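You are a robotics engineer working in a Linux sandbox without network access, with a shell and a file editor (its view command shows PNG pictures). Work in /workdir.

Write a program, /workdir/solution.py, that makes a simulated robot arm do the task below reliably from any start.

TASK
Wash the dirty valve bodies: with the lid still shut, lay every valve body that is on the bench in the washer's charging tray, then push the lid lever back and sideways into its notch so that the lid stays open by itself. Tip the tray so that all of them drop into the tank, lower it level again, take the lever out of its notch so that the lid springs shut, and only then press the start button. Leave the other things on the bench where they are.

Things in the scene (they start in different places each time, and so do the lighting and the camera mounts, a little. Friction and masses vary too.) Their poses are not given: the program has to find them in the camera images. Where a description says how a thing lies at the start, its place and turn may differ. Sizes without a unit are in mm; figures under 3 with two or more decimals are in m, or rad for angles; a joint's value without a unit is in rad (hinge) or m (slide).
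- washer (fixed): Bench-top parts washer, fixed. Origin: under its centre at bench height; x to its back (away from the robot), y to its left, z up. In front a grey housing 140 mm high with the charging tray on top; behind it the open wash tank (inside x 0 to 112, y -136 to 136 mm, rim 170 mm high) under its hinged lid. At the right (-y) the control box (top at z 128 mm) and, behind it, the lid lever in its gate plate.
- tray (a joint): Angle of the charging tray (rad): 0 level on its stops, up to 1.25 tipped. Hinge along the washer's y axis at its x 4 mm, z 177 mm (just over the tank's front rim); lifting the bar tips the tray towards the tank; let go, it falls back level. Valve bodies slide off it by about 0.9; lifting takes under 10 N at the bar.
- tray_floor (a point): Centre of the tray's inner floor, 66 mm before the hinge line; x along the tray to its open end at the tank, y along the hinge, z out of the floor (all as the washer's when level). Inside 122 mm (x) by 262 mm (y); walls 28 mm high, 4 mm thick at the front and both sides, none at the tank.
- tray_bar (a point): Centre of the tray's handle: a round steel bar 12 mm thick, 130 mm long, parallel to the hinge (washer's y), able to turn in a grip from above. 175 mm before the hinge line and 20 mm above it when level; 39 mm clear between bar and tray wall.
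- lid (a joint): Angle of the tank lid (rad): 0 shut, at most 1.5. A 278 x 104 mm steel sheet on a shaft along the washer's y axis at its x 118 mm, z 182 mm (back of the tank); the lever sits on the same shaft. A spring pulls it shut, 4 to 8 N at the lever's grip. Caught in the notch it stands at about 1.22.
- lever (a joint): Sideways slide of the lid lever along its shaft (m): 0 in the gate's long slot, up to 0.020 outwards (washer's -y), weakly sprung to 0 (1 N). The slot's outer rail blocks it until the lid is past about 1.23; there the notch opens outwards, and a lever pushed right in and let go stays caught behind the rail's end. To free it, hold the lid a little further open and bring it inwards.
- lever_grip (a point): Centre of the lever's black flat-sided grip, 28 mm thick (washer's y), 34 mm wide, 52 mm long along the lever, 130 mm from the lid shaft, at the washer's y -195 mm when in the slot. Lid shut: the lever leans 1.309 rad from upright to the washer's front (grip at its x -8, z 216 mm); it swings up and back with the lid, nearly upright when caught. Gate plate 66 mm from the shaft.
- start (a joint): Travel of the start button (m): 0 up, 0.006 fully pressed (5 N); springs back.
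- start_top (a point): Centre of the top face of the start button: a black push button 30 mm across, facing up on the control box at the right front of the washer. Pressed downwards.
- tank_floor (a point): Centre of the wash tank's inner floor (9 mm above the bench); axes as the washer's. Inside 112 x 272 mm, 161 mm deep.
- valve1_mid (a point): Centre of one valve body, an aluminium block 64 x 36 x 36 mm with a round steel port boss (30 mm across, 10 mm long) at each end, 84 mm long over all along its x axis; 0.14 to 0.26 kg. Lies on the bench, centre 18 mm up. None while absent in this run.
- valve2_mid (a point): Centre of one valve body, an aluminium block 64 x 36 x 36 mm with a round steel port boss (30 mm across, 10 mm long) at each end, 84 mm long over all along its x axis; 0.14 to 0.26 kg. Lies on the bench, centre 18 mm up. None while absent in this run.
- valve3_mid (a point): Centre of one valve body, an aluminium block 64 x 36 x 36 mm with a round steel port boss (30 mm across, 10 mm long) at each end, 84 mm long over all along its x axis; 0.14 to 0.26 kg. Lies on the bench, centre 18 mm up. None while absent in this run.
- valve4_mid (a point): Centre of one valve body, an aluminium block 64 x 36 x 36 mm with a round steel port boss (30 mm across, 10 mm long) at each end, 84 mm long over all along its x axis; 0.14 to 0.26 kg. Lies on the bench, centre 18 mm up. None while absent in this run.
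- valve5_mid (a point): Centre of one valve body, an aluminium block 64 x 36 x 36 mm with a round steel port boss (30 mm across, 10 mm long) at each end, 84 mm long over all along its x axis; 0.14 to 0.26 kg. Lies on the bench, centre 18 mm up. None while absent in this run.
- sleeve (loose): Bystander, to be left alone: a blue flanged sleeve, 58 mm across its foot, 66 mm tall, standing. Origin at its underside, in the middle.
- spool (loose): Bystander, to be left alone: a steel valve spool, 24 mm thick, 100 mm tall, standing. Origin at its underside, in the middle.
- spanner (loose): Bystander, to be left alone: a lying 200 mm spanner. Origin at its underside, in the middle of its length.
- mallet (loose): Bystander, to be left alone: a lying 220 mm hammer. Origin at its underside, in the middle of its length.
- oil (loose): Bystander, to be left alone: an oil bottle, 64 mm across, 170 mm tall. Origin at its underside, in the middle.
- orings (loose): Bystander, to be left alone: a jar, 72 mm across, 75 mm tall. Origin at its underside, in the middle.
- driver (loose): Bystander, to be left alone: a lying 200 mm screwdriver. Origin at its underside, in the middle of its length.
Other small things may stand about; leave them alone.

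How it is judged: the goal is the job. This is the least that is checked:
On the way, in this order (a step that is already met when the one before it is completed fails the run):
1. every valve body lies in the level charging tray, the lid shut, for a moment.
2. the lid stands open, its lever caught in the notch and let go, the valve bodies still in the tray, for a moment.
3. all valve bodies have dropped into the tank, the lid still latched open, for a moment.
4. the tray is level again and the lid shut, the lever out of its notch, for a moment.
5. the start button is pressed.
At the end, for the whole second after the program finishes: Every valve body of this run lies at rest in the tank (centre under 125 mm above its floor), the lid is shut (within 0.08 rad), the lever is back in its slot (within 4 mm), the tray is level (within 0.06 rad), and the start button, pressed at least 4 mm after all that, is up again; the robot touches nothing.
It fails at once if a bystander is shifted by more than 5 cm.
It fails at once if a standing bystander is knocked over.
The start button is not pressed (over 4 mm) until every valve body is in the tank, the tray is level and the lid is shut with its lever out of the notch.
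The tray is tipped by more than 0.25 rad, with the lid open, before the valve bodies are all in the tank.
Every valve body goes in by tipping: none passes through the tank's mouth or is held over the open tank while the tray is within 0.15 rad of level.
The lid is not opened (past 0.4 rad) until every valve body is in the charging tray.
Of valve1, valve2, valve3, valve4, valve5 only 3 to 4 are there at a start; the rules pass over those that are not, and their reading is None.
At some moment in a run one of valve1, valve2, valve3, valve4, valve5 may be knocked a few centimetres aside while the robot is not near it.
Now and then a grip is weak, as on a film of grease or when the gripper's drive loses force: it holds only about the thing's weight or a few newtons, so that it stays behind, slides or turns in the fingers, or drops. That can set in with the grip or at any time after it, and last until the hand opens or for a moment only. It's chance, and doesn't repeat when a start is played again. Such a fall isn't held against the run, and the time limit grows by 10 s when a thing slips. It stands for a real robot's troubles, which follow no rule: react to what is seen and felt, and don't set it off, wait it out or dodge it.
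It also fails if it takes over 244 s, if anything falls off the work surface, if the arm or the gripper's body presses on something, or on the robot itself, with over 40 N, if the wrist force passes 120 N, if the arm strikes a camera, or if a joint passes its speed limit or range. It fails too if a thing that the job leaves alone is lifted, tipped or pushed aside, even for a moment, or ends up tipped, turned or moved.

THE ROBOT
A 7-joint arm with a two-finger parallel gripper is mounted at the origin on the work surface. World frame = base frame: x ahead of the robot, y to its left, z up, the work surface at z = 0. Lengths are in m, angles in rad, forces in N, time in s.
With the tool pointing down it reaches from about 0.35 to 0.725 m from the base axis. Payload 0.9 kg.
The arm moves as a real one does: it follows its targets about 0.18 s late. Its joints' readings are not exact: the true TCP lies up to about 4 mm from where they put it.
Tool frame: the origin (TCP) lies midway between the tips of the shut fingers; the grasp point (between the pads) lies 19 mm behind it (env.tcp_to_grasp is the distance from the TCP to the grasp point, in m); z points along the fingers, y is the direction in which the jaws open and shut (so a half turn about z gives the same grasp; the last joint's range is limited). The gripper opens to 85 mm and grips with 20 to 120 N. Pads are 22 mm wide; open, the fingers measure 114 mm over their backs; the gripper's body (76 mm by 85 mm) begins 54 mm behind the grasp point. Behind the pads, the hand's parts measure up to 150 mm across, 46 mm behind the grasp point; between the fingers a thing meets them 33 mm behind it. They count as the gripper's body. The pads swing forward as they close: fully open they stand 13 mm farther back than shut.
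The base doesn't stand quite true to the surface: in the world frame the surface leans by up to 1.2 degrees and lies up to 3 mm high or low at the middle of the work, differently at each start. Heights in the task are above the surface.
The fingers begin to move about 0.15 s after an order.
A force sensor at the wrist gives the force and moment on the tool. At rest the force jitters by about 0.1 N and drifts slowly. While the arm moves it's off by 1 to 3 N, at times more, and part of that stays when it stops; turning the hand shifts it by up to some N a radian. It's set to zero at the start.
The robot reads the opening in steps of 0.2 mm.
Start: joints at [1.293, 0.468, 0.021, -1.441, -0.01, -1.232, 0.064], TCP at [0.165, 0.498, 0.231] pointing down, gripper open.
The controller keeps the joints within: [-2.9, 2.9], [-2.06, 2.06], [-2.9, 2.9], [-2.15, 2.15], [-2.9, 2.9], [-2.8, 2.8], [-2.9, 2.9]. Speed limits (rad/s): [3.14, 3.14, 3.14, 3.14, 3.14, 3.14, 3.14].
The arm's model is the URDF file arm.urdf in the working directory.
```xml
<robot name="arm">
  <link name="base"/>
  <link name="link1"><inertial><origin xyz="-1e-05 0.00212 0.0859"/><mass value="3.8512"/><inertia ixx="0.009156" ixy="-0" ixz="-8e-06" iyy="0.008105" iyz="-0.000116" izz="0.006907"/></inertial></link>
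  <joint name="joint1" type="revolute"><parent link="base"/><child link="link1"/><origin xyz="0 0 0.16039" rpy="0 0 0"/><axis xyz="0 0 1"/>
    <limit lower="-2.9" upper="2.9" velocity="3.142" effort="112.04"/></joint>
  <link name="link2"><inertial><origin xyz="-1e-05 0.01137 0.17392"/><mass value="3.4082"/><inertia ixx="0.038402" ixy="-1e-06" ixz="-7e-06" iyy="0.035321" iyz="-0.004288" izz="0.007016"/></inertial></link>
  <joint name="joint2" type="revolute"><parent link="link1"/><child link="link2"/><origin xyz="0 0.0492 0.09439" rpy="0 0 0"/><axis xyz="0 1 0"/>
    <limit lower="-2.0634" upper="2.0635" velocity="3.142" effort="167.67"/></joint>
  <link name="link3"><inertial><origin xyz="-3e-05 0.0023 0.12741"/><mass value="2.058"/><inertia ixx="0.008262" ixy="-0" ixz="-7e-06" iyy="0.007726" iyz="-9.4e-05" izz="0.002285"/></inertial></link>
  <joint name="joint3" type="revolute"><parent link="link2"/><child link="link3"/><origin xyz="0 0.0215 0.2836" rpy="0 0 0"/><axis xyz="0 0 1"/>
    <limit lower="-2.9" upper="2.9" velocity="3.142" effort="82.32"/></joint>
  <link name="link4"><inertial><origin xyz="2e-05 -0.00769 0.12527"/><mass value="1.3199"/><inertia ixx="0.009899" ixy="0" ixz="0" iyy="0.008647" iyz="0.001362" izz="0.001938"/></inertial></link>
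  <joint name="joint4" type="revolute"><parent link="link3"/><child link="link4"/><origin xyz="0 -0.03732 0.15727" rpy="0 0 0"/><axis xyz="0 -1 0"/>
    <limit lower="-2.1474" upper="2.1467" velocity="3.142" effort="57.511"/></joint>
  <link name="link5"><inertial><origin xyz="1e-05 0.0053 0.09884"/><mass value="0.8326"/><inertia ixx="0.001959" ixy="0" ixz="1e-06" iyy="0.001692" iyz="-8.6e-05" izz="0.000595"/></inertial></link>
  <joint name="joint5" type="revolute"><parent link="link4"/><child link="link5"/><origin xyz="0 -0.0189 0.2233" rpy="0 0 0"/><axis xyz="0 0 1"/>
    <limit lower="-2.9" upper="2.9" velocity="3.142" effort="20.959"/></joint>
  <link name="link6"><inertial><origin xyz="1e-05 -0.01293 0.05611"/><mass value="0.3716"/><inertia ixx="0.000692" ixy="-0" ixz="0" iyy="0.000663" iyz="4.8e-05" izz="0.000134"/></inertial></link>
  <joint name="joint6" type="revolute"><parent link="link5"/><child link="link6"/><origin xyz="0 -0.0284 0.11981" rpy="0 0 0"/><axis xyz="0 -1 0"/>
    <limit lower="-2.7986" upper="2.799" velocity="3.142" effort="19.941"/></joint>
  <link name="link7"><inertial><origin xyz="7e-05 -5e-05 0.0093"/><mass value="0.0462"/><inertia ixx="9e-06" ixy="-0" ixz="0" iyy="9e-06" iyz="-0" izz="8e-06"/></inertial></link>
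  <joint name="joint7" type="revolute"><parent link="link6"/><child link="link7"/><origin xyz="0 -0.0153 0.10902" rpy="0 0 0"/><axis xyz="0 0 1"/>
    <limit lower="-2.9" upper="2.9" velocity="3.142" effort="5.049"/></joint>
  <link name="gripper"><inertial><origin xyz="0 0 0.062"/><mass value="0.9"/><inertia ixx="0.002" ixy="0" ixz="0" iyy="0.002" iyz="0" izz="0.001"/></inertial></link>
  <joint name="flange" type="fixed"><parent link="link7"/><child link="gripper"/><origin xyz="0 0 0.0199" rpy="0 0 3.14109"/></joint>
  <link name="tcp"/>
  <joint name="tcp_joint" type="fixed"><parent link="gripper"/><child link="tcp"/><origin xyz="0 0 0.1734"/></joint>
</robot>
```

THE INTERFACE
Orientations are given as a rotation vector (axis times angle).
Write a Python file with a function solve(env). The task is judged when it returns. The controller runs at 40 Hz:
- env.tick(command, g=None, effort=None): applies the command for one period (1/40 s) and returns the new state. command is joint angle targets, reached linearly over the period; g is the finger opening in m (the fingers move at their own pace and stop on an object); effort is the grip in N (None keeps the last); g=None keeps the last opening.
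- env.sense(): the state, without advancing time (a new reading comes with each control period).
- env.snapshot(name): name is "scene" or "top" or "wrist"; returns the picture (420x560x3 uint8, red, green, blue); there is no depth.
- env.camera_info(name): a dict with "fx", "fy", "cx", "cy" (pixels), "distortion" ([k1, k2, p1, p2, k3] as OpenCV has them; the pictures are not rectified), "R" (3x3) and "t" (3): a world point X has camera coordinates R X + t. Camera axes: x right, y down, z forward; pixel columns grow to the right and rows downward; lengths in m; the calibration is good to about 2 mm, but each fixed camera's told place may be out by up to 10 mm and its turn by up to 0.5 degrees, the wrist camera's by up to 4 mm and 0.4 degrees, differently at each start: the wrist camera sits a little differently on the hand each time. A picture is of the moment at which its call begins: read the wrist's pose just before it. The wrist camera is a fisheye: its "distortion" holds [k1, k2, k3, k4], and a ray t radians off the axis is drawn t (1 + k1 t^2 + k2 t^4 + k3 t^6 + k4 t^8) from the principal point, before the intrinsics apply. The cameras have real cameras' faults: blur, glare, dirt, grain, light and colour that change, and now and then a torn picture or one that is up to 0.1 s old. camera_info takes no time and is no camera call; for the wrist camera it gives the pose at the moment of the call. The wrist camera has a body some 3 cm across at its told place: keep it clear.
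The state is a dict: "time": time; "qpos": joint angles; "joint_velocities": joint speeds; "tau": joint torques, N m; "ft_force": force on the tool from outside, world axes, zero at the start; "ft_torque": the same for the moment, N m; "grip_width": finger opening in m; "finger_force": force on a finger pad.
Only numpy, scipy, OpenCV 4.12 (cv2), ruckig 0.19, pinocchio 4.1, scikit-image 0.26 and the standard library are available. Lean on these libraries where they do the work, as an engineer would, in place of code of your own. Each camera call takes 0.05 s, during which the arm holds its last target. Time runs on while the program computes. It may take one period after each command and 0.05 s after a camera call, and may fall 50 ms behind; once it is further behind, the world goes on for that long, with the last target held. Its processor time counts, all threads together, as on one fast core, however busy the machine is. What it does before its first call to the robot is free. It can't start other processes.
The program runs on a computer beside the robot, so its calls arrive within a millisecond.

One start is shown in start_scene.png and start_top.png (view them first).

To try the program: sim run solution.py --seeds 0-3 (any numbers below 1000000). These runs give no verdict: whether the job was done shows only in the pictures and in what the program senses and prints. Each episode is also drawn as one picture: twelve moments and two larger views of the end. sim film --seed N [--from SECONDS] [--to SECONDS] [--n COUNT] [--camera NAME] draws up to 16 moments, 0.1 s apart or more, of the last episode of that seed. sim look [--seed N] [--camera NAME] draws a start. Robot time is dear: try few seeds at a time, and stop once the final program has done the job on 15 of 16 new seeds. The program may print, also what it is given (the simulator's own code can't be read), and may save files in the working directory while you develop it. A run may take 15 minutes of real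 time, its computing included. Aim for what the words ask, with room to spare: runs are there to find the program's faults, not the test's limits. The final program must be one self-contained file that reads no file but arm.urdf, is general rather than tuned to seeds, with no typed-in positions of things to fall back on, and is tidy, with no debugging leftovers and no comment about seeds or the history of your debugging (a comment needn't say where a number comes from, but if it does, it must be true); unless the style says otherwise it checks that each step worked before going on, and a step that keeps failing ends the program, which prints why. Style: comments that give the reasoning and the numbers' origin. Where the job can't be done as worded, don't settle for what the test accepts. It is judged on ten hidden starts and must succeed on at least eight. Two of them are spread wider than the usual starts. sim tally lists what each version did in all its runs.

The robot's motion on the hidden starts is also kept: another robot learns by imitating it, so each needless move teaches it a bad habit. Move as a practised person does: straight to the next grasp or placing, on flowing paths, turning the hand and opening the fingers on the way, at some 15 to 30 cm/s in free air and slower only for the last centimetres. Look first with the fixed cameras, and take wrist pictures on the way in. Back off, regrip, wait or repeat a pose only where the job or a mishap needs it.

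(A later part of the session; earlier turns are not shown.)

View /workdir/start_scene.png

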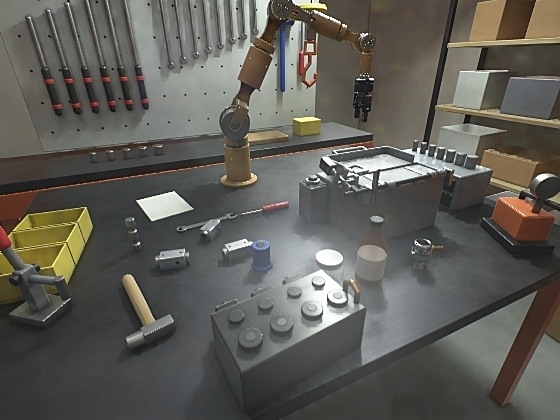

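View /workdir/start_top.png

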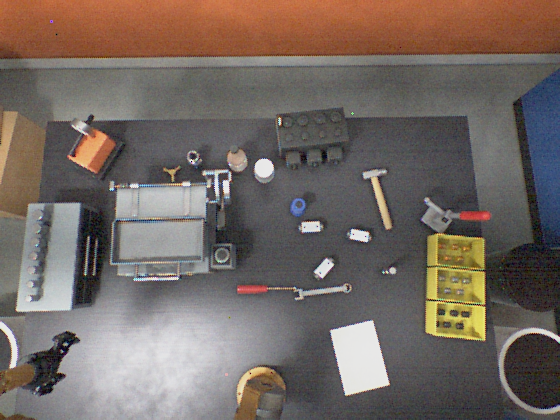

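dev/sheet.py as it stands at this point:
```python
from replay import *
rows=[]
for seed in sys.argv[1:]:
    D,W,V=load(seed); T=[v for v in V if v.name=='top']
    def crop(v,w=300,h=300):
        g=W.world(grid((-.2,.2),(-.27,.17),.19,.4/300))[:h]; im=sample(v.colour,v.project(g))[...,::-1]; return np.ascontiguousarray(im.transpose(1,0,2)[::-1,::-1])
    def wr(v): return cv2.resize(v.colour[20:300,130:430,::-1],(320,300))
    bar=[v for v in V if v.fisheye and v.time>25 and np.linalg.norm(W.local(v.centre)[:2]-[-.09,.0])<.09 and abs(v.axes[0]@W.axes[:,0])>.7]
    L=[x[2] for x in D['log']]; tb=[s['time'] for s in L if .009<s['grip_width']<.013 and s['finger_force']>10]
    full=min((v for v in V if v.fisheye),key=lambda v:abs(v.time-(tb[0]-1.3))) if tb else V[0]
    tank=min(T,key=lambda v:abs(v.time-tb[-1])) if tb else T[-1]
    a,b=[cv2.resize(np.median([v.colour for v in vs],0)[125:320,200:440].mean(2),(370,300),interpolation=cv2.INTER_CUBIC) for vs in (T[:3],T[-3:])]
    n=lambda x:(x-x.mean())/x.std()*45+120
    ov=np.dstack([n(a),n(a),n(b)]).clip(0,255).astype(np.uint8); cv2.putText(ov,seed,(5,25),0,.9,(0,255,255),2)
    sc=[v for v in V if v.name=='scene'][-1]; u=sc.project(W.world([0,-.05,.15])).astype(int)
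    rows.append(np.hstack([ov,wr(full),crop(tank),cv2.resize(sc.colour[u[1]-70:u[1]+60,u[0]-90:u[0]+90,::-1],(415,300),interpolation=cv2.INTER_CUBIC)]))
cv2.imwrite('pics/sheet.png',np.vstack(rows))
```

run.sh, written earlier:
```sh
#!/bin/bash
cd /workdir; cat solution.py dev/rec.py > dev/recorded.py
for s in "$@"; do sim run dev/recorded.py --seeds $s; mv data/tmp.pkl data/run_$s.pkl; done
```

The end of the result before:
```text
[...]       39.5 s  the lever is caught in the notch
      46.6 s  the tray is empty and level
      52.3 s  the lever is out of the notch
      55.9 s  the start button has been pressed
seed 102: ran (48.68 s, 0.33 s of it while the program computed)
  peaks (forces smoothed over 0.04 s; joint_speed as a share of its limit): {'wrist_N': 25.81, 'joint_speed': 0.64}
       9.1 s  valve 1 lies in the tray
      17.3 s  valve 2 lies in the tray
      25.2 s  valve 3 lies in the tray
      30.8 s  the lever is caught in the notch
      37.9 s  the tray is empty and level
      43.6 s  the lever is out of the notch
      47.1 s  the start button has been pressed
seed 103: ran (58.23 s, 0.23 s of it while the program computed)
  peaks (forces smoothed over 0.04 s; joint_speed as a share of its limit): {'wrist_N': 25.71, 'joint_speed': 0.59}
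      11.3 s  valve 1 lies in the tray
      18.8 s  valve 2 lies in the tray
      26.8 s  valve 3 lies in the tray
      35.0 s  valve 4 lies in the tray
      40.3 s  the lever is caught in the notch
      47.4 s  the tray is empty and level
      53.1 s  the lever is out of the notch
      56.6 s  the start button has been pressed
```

```bash
cd /workdir && python dev/sheet.py 100 101 102 103; sim tally | tail -3
```

View /workdir/pics/sheet.png

```text
version 13, dev/faulty.py: 1 runs, on seeds 13; peak wrist force 51 N, highest fall 72 mm, largest shift of a thing to be left alone 0 mm
version 14, dev/recorded.py: 4 runs, on seeds 100-103; peak wrist force 26 N, highest fall 86 mm, largest shift of a thing to be left alone 0 mm
The program as it stands hasn't run.
```

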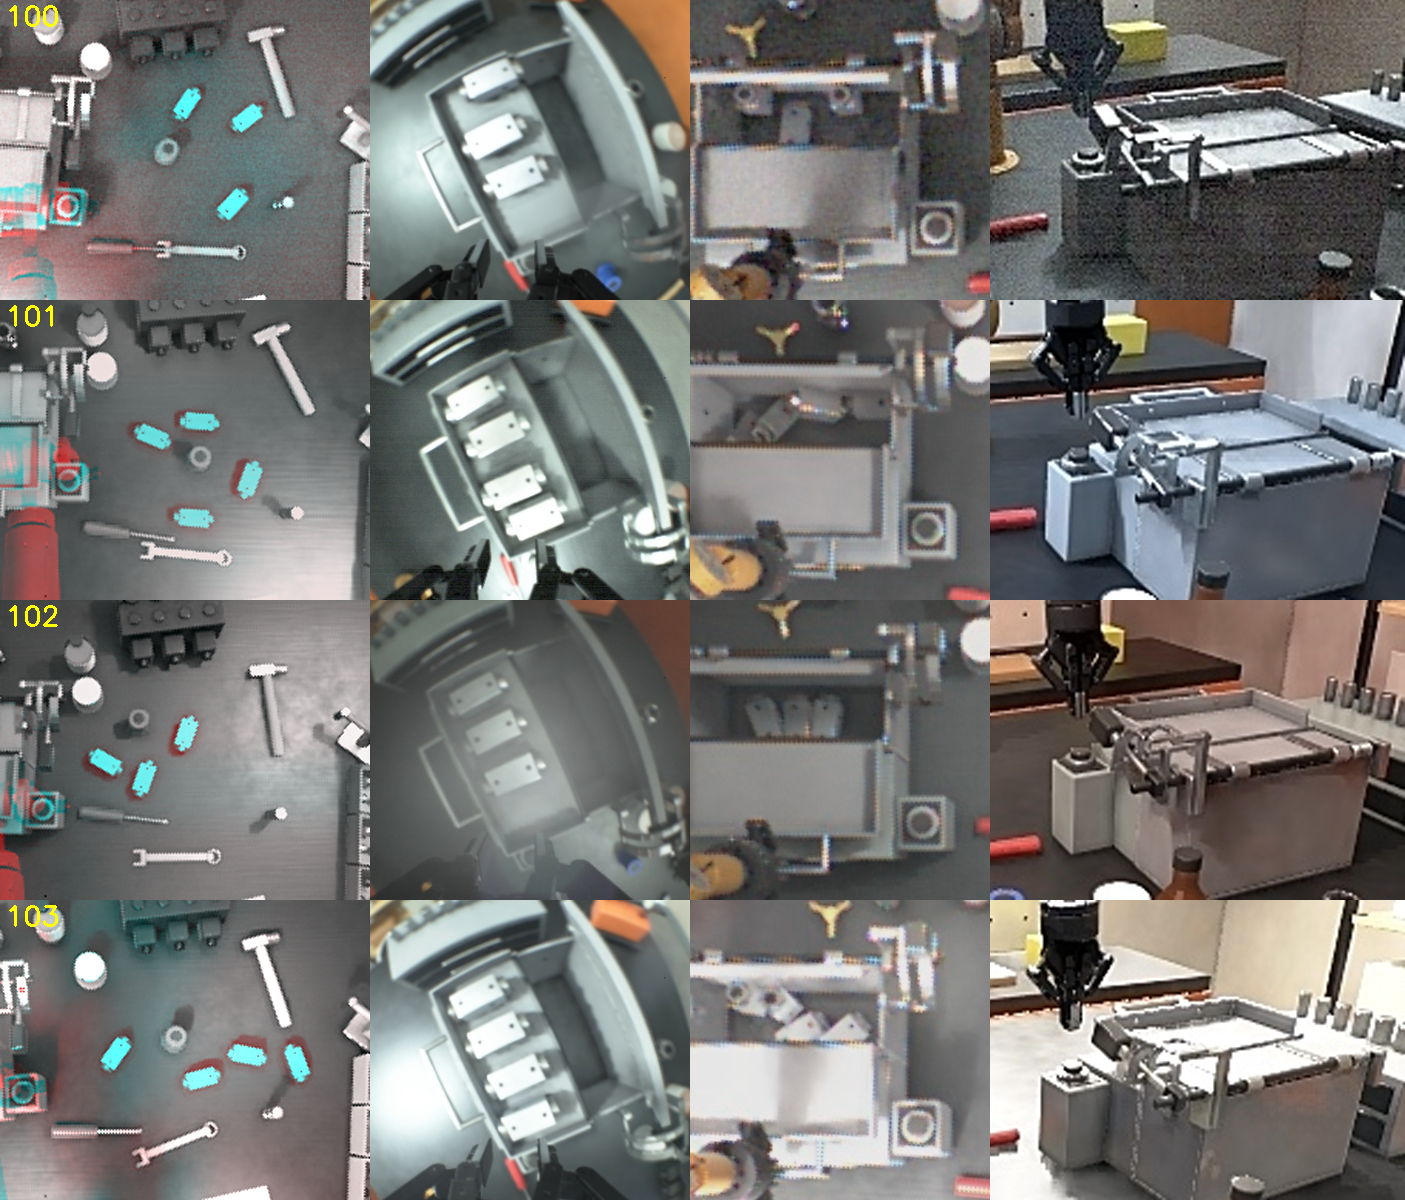

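```bash
cd /workdir && sim run solution.py --seeds 104-107
```

```text
seed 104: ran (49.33 s, 0.13 s of it while the program computed)
  peaks (forces smoothed over 0.04 s; joint_speed as a share of its limit): {'wrist_N': 24.47, 'joint_speed': 0.56}
  printed:
      10.3 s  valve 1 lies in the tray
      18.8 s  valve 2 lies in the tray
      26.3 s  valve 3 lies in the tray
      31.7 s  the lever is caught in the notch
      38.8 s  the tray is empty and level
      44.5 s  the lever is out of the notch
      48.0 s  the start button has been pressed
seed 105: ran (58.48 s, 0.12 s of it while the program computed)
  peaks (forces smoothed over 0.04 s; joint_speed as a share of its limit): {'wrist_N': 27.03, 'joint_speed': 0.51}
  printed:
      10.6 s  valve 1 lies in the tray
      19.2 s  valve 2 lies in the tray
      26.4 s  valve 3 lies in the tray
      35.2 s  valve 4 lies in the tray
      40.8 s  the lever is caught in the notch
      48.0 s  the tray is empty and level
      53.6 s  the lever is out of the notch
      57.2 s  the start button has been pressed
seed 106: ran (55.46 s, 0.13 s of it while the program computed)
  peaks (forces smoothed over 0.04 s; joint_speed as a share of its limit): {'wrist_N': 26.66, 'joint_speed': 0.59}
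  printed:
       9.8 s  valve 1 lies in the tray
      18.1 s  valve 2 lies in the tray
      26.3 s  valve 3 lies in the tray
      32.6 s  valve 4 lies in the tray
      37.8 s  the lever is caught in the notch
      45.0 s  the tray is empty and level
      50.6 s  the lever is out of the notch
      54.2 s  the start button has been pressed
seed 107: ran (51.52 s, 0.14 s of it while the program computed)
  peaks (forces smoothed over 0.04 s; joint_speed as a share of its limit): {'wrist_N': 23.94, 'joint_speed': 0.63}
  printed:
       5.8 s  place_valve: the grip went slack before the valve was lifted
       7.1 s  place_valve: the grip went slack before the valve was lifted
      12.1 s  valve 1 lies in the tray
      20.4 s  valve 2 lies in the tray
      28.1 s  valve 3 lies in the tray
      33.7 s  the lever is caught in the notch
      41.0 s  the tray is empty and level
      46.7 s  the lever is out of the notch
      50.2 s  the start button has been pressed
seed 104 drawn, picture: /workdir/pics/film_41_104.png
seed 105 drawn, picture: /workdir/pics/film_41_105.png
seed 106 drawn, picture: /workdir/pics/film_41_106.png
seed 107 drawn, picture: /workdir/pics/film_41_107.png
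4 run
```

View /workdir/pics/film_41_104.png

View /workdir/pics/film_41_107.png

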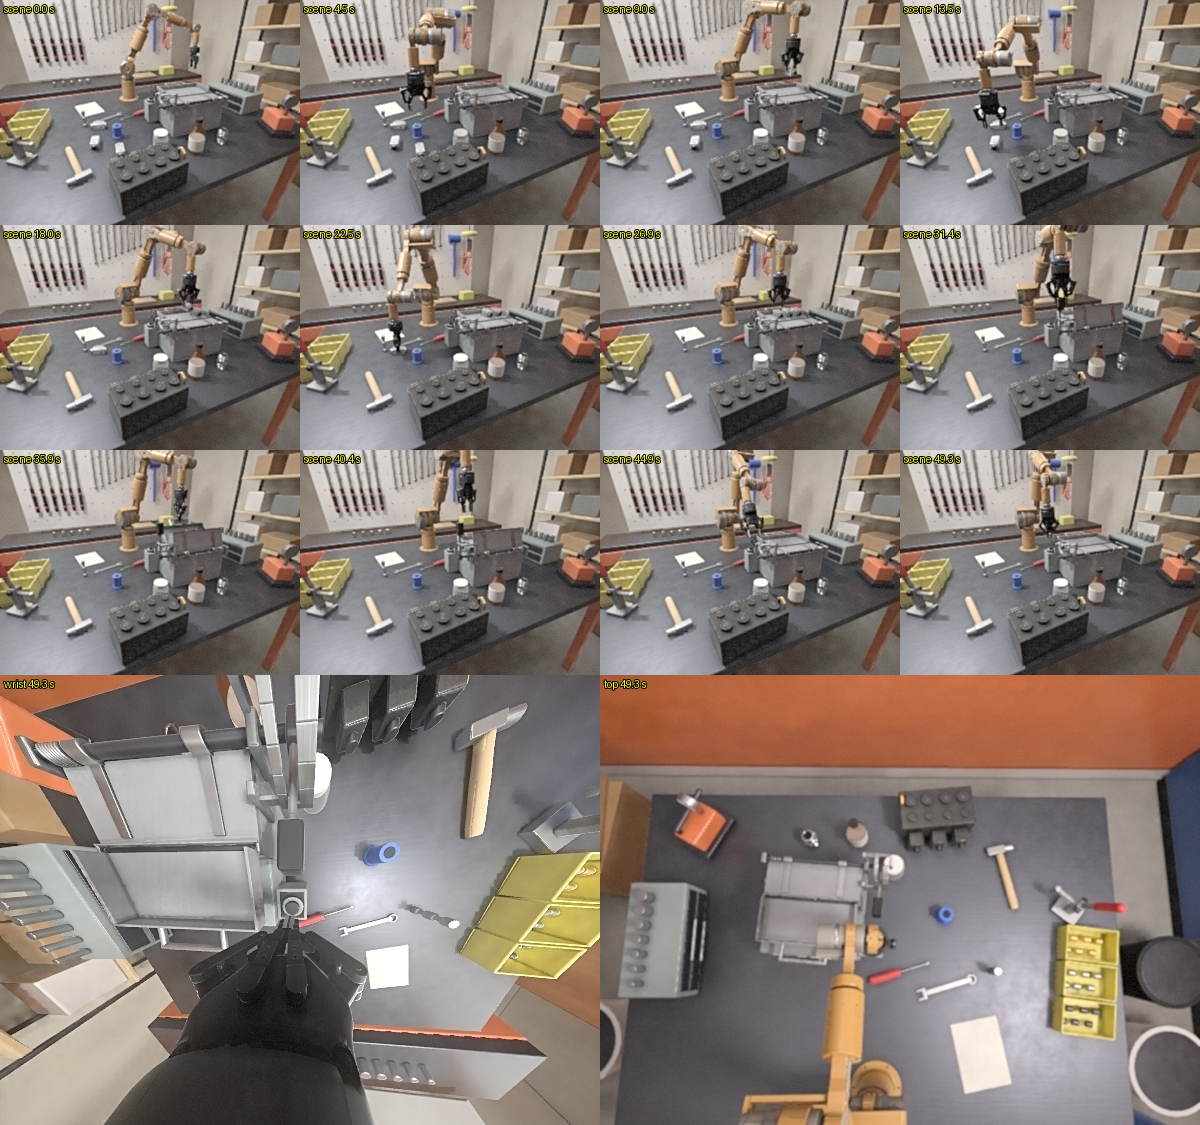

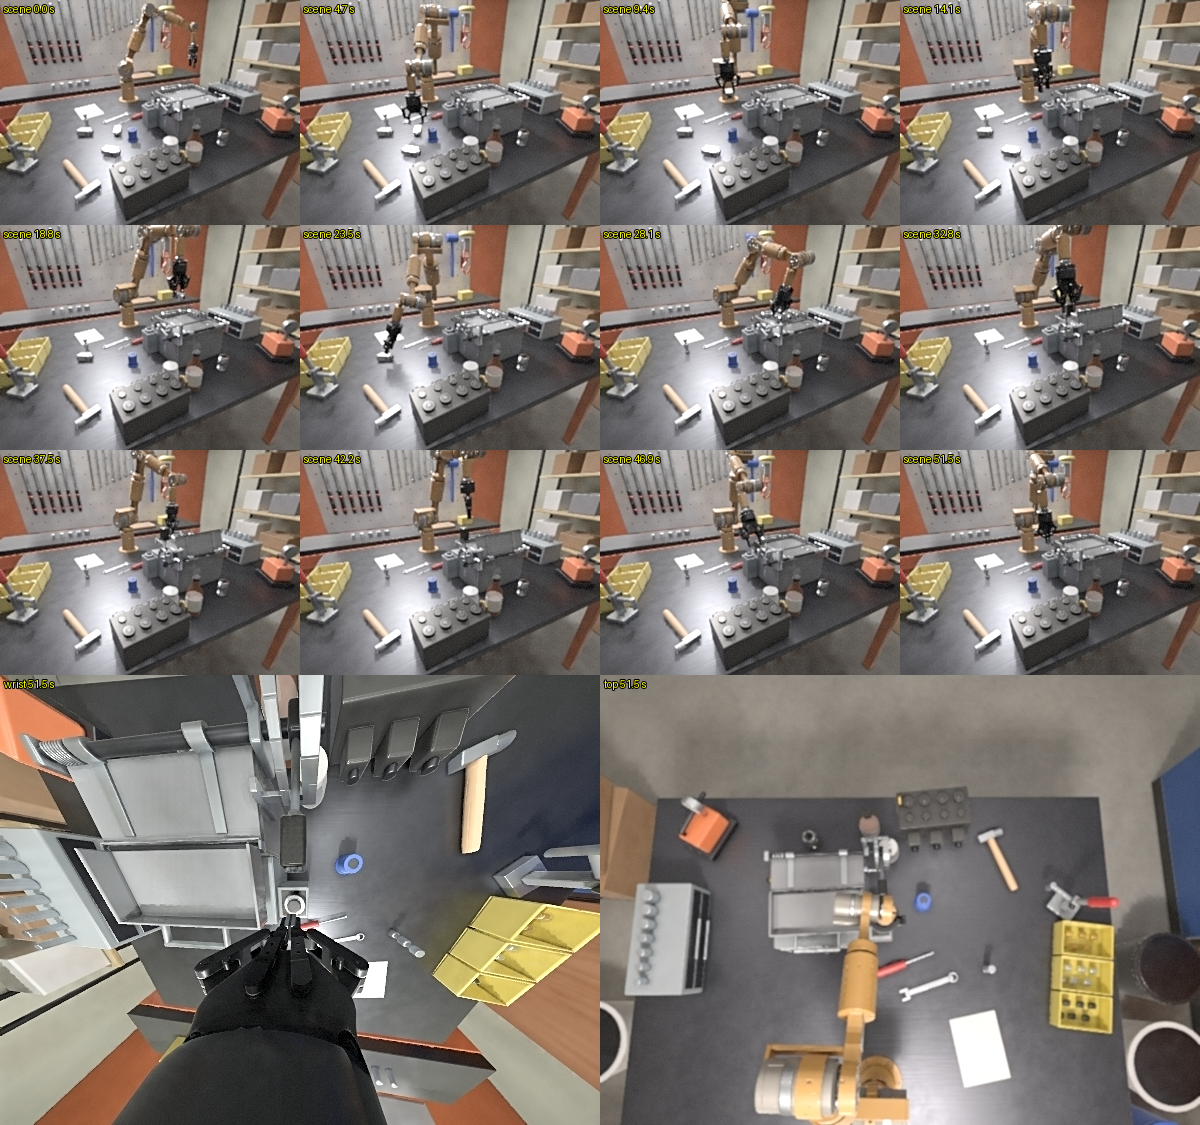

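```bash
cd /workdir && dev/run.sh 107 2>&1 | grep -v "drawn\|^1 run\|printed"; python - <<'E'
import pickle,glob
for s in (107,100,101,102,103):
    D=pickle.load(open(f'data/run_{s}.pkl','rb'))
    L=D['log']; last=1
    for i,(c,g,r,cpu) in enumerate(L):
        if g==0 and last>0 and r['time']<30:
            print(s,round(r['time'],1),[round(x[2]['finger_force']) for x in L[i+5:i+36]])
        last=g
E
```

View /workdir/pics/film_41_105.png

View /workdir/pics/film_41_106.png

```text
seed 107: ran (50.18 s, 0.21 s of it while the program computed)
  peaks (forces smoothed over 0.04 s; joint_speed as a share of its limit): {'wrist_N': 23.6, 'joint_speed': 0.63}
       5.8 s  place_valve: the grip went slack before the valve was lifted
      10.7 s  valve 1 lies in the tray
      18.9 s  valve 2 lies in the tray
      26.7 s  valve 3 lies in the tray
      32.3 s  the lever is caught in the notch
      39.4 s  the tray is empty and level
      45.1 s  the lever is out of the notch
      48.6 s  the start button has been pressed
107 5.3 [0, 0, 0, 0, 0, 0, 26, 66, 65, 65, 65, 65, 65, 64, 63, 64, 64, 28, 12, 7, 7, 6, 6, 6, 0, 0, 0, 0, 0, 0, 0]
107 6.4 [0, 0, 0, 0, 0, 0, 25, 64, 62, 62, 63, 63, 63, 63, 62, 62, 62, 62, 62, 62, 62, 62, 62, 62, 62, 62, 62, 62, 62, 62, 62]
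107 14.5 [0, 0, 0, 0, 0, 2, 27, 67, 65, 64, 64, 64, 64, 64, 64, 64, 64, 64, 63, 63, 63, 63, 63, 63, 63, 63, 63, 63, 63, 63, 63]
107 22.5 [0, 0, 0, 0, 62, 64, 64, 64, 64, 64, 64, 64, 64, 64, 63, 62, 62, 61, 61, 61, 61, 61, 61, 61, 61, 61, 61, 61, 61, 61, 61]
107 28.8 [0, 0, 0, 0, 0, 0, 0, 39, 39, 39, 39, 40, 40, 40, 40, 40, 40, 40, 40, 39, 38, 38, 37, 37, 37, 37, 37, 38, 38, 38, 38]
100 5.7 [0, 0, 0, 0, 0, 0, 27, 68, 66, 66, 66, 66, 66, 65, 65, 65, 65, 65, 64, 64, 63, 63, 63, 63, 63, 63, 63, 63, 63, 63, 63]
100 14.5 [0, 0, 0, 0, 0, 0, 29, 64, 63, 63, 63, 63, 63, 63, 62, 62, 62, 61, 60, 60, 60, 60, 60, 60, 60, 60, 60, 60, 60, 60, 60]
100 22.9 [0, 0, 0, 0, 0, 0, 25, 67, 65, 65, 65, 65, 65, 65, 65, 65, 65, 65, 64, 64, 63, 63, 63, 63, 63, 63, 63, 63, 63, 63, 63]
100 29.4 [0, 0, 0, 0, 0, 0, 1, 38, 39, 40, 40, 41, 41, 41, 41, 41, 40, 40, 39, 38, 36, 36, 36, 36, 36, 35, 35, 35, 35, 35, 36]
101 5.6 [0, 0, 0, 0, 0, 0, 25, 66, 65, 65, 65, 65, 65, 65, 64, 64, 64, 63, 62, 62, 62, 62, 62, 62, 62, 62, 62, 62, 62, 62, 62]
101 13.8 [0, 0, 0, 0, 0, 0, 26, 66, 64, 63, 63, 63, 63, 63, 63, 63, 63, 63, 62, 62, 62, 62, 62, 62, 62, 62, 62, 62, 62, 62, 62]
101 20.9 [0, 0, 0, 0, 0, 0, 24, 63, 62, 61, 61, 61, 61, 61, 61, 61, 61, 59, 60, 60, 60, 60, 60, 60, 60, 60, 60, 60, 60, 60, 60]
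101 29.5 [0, 0, 0, 0, 6, 59, 59, 59, 59, 59, 59, 59, 59, 59, 59, 59, 59, 59, 59, 59, 59, 59, 59, 59, 59, 59, 59, 59, 59, 59, 59]
102 5.0 [0, 0, 0, 0, 60, 61, 61, 62, 62, 62, 62, 62, 61, 61, 60, 60, 60, 60, 60, 60, 60, 60, 60, 60, 60, 60, 60, 60, 60, 60, 60]
102 13.0 [0, 0, 0, 0, 0, 0, 23, 66, 65, 64, 64, 64, 64, 65, 65, 65, 65, 64, 63, 62, 62, 62, 62, 62, 62, 62, 62, 62, 62, 62, 62]
102 21.0 [0, 0, 0, 0, 0, 0, 26, 65, 64, 64, 64, 64, 64, 64, 64, 64, 63, 62, 61, 61, 61, 61, 61, 61, 61, 61, 61, 61, 61, 61, 61]
102 27.2 [0, 0, 0, 0, 0, 0, 0, 39, 40, 40, 40, 40, 40, 40, 40, 40, 40, 39, 39, 38, 37, 37, 37, 37, 37, 36, 36, 36, 37, 37, 38]
103 6.1 [0, 0, 0, 0, 0, 0, 23, 66, 65, 64, 64, 64, 65, 65, 65, 65, 65, 64, 63, 63, 62, 62, 62, 62, 62, 62, 62, 62, 62, 62, 62]
103 14.8 [0, 0, 0, 0, 0, 0, 25, 65, 65, 65, 65, 64, 64, 64, 64, 64, 63, 62, 61, 61, 61, 61, 61, 61, 61, 61, 61, 61, 61, 61, 61]
103 22.5 [0, 0, 0, 0, 0, 0, 28, 64, 62, 62, 62, 62, 62, 62, 62, 62, 61, 61, 60, 60, 60, 60, 60, 60, 60, 60, 60, 60, 60, 60, 60]
```

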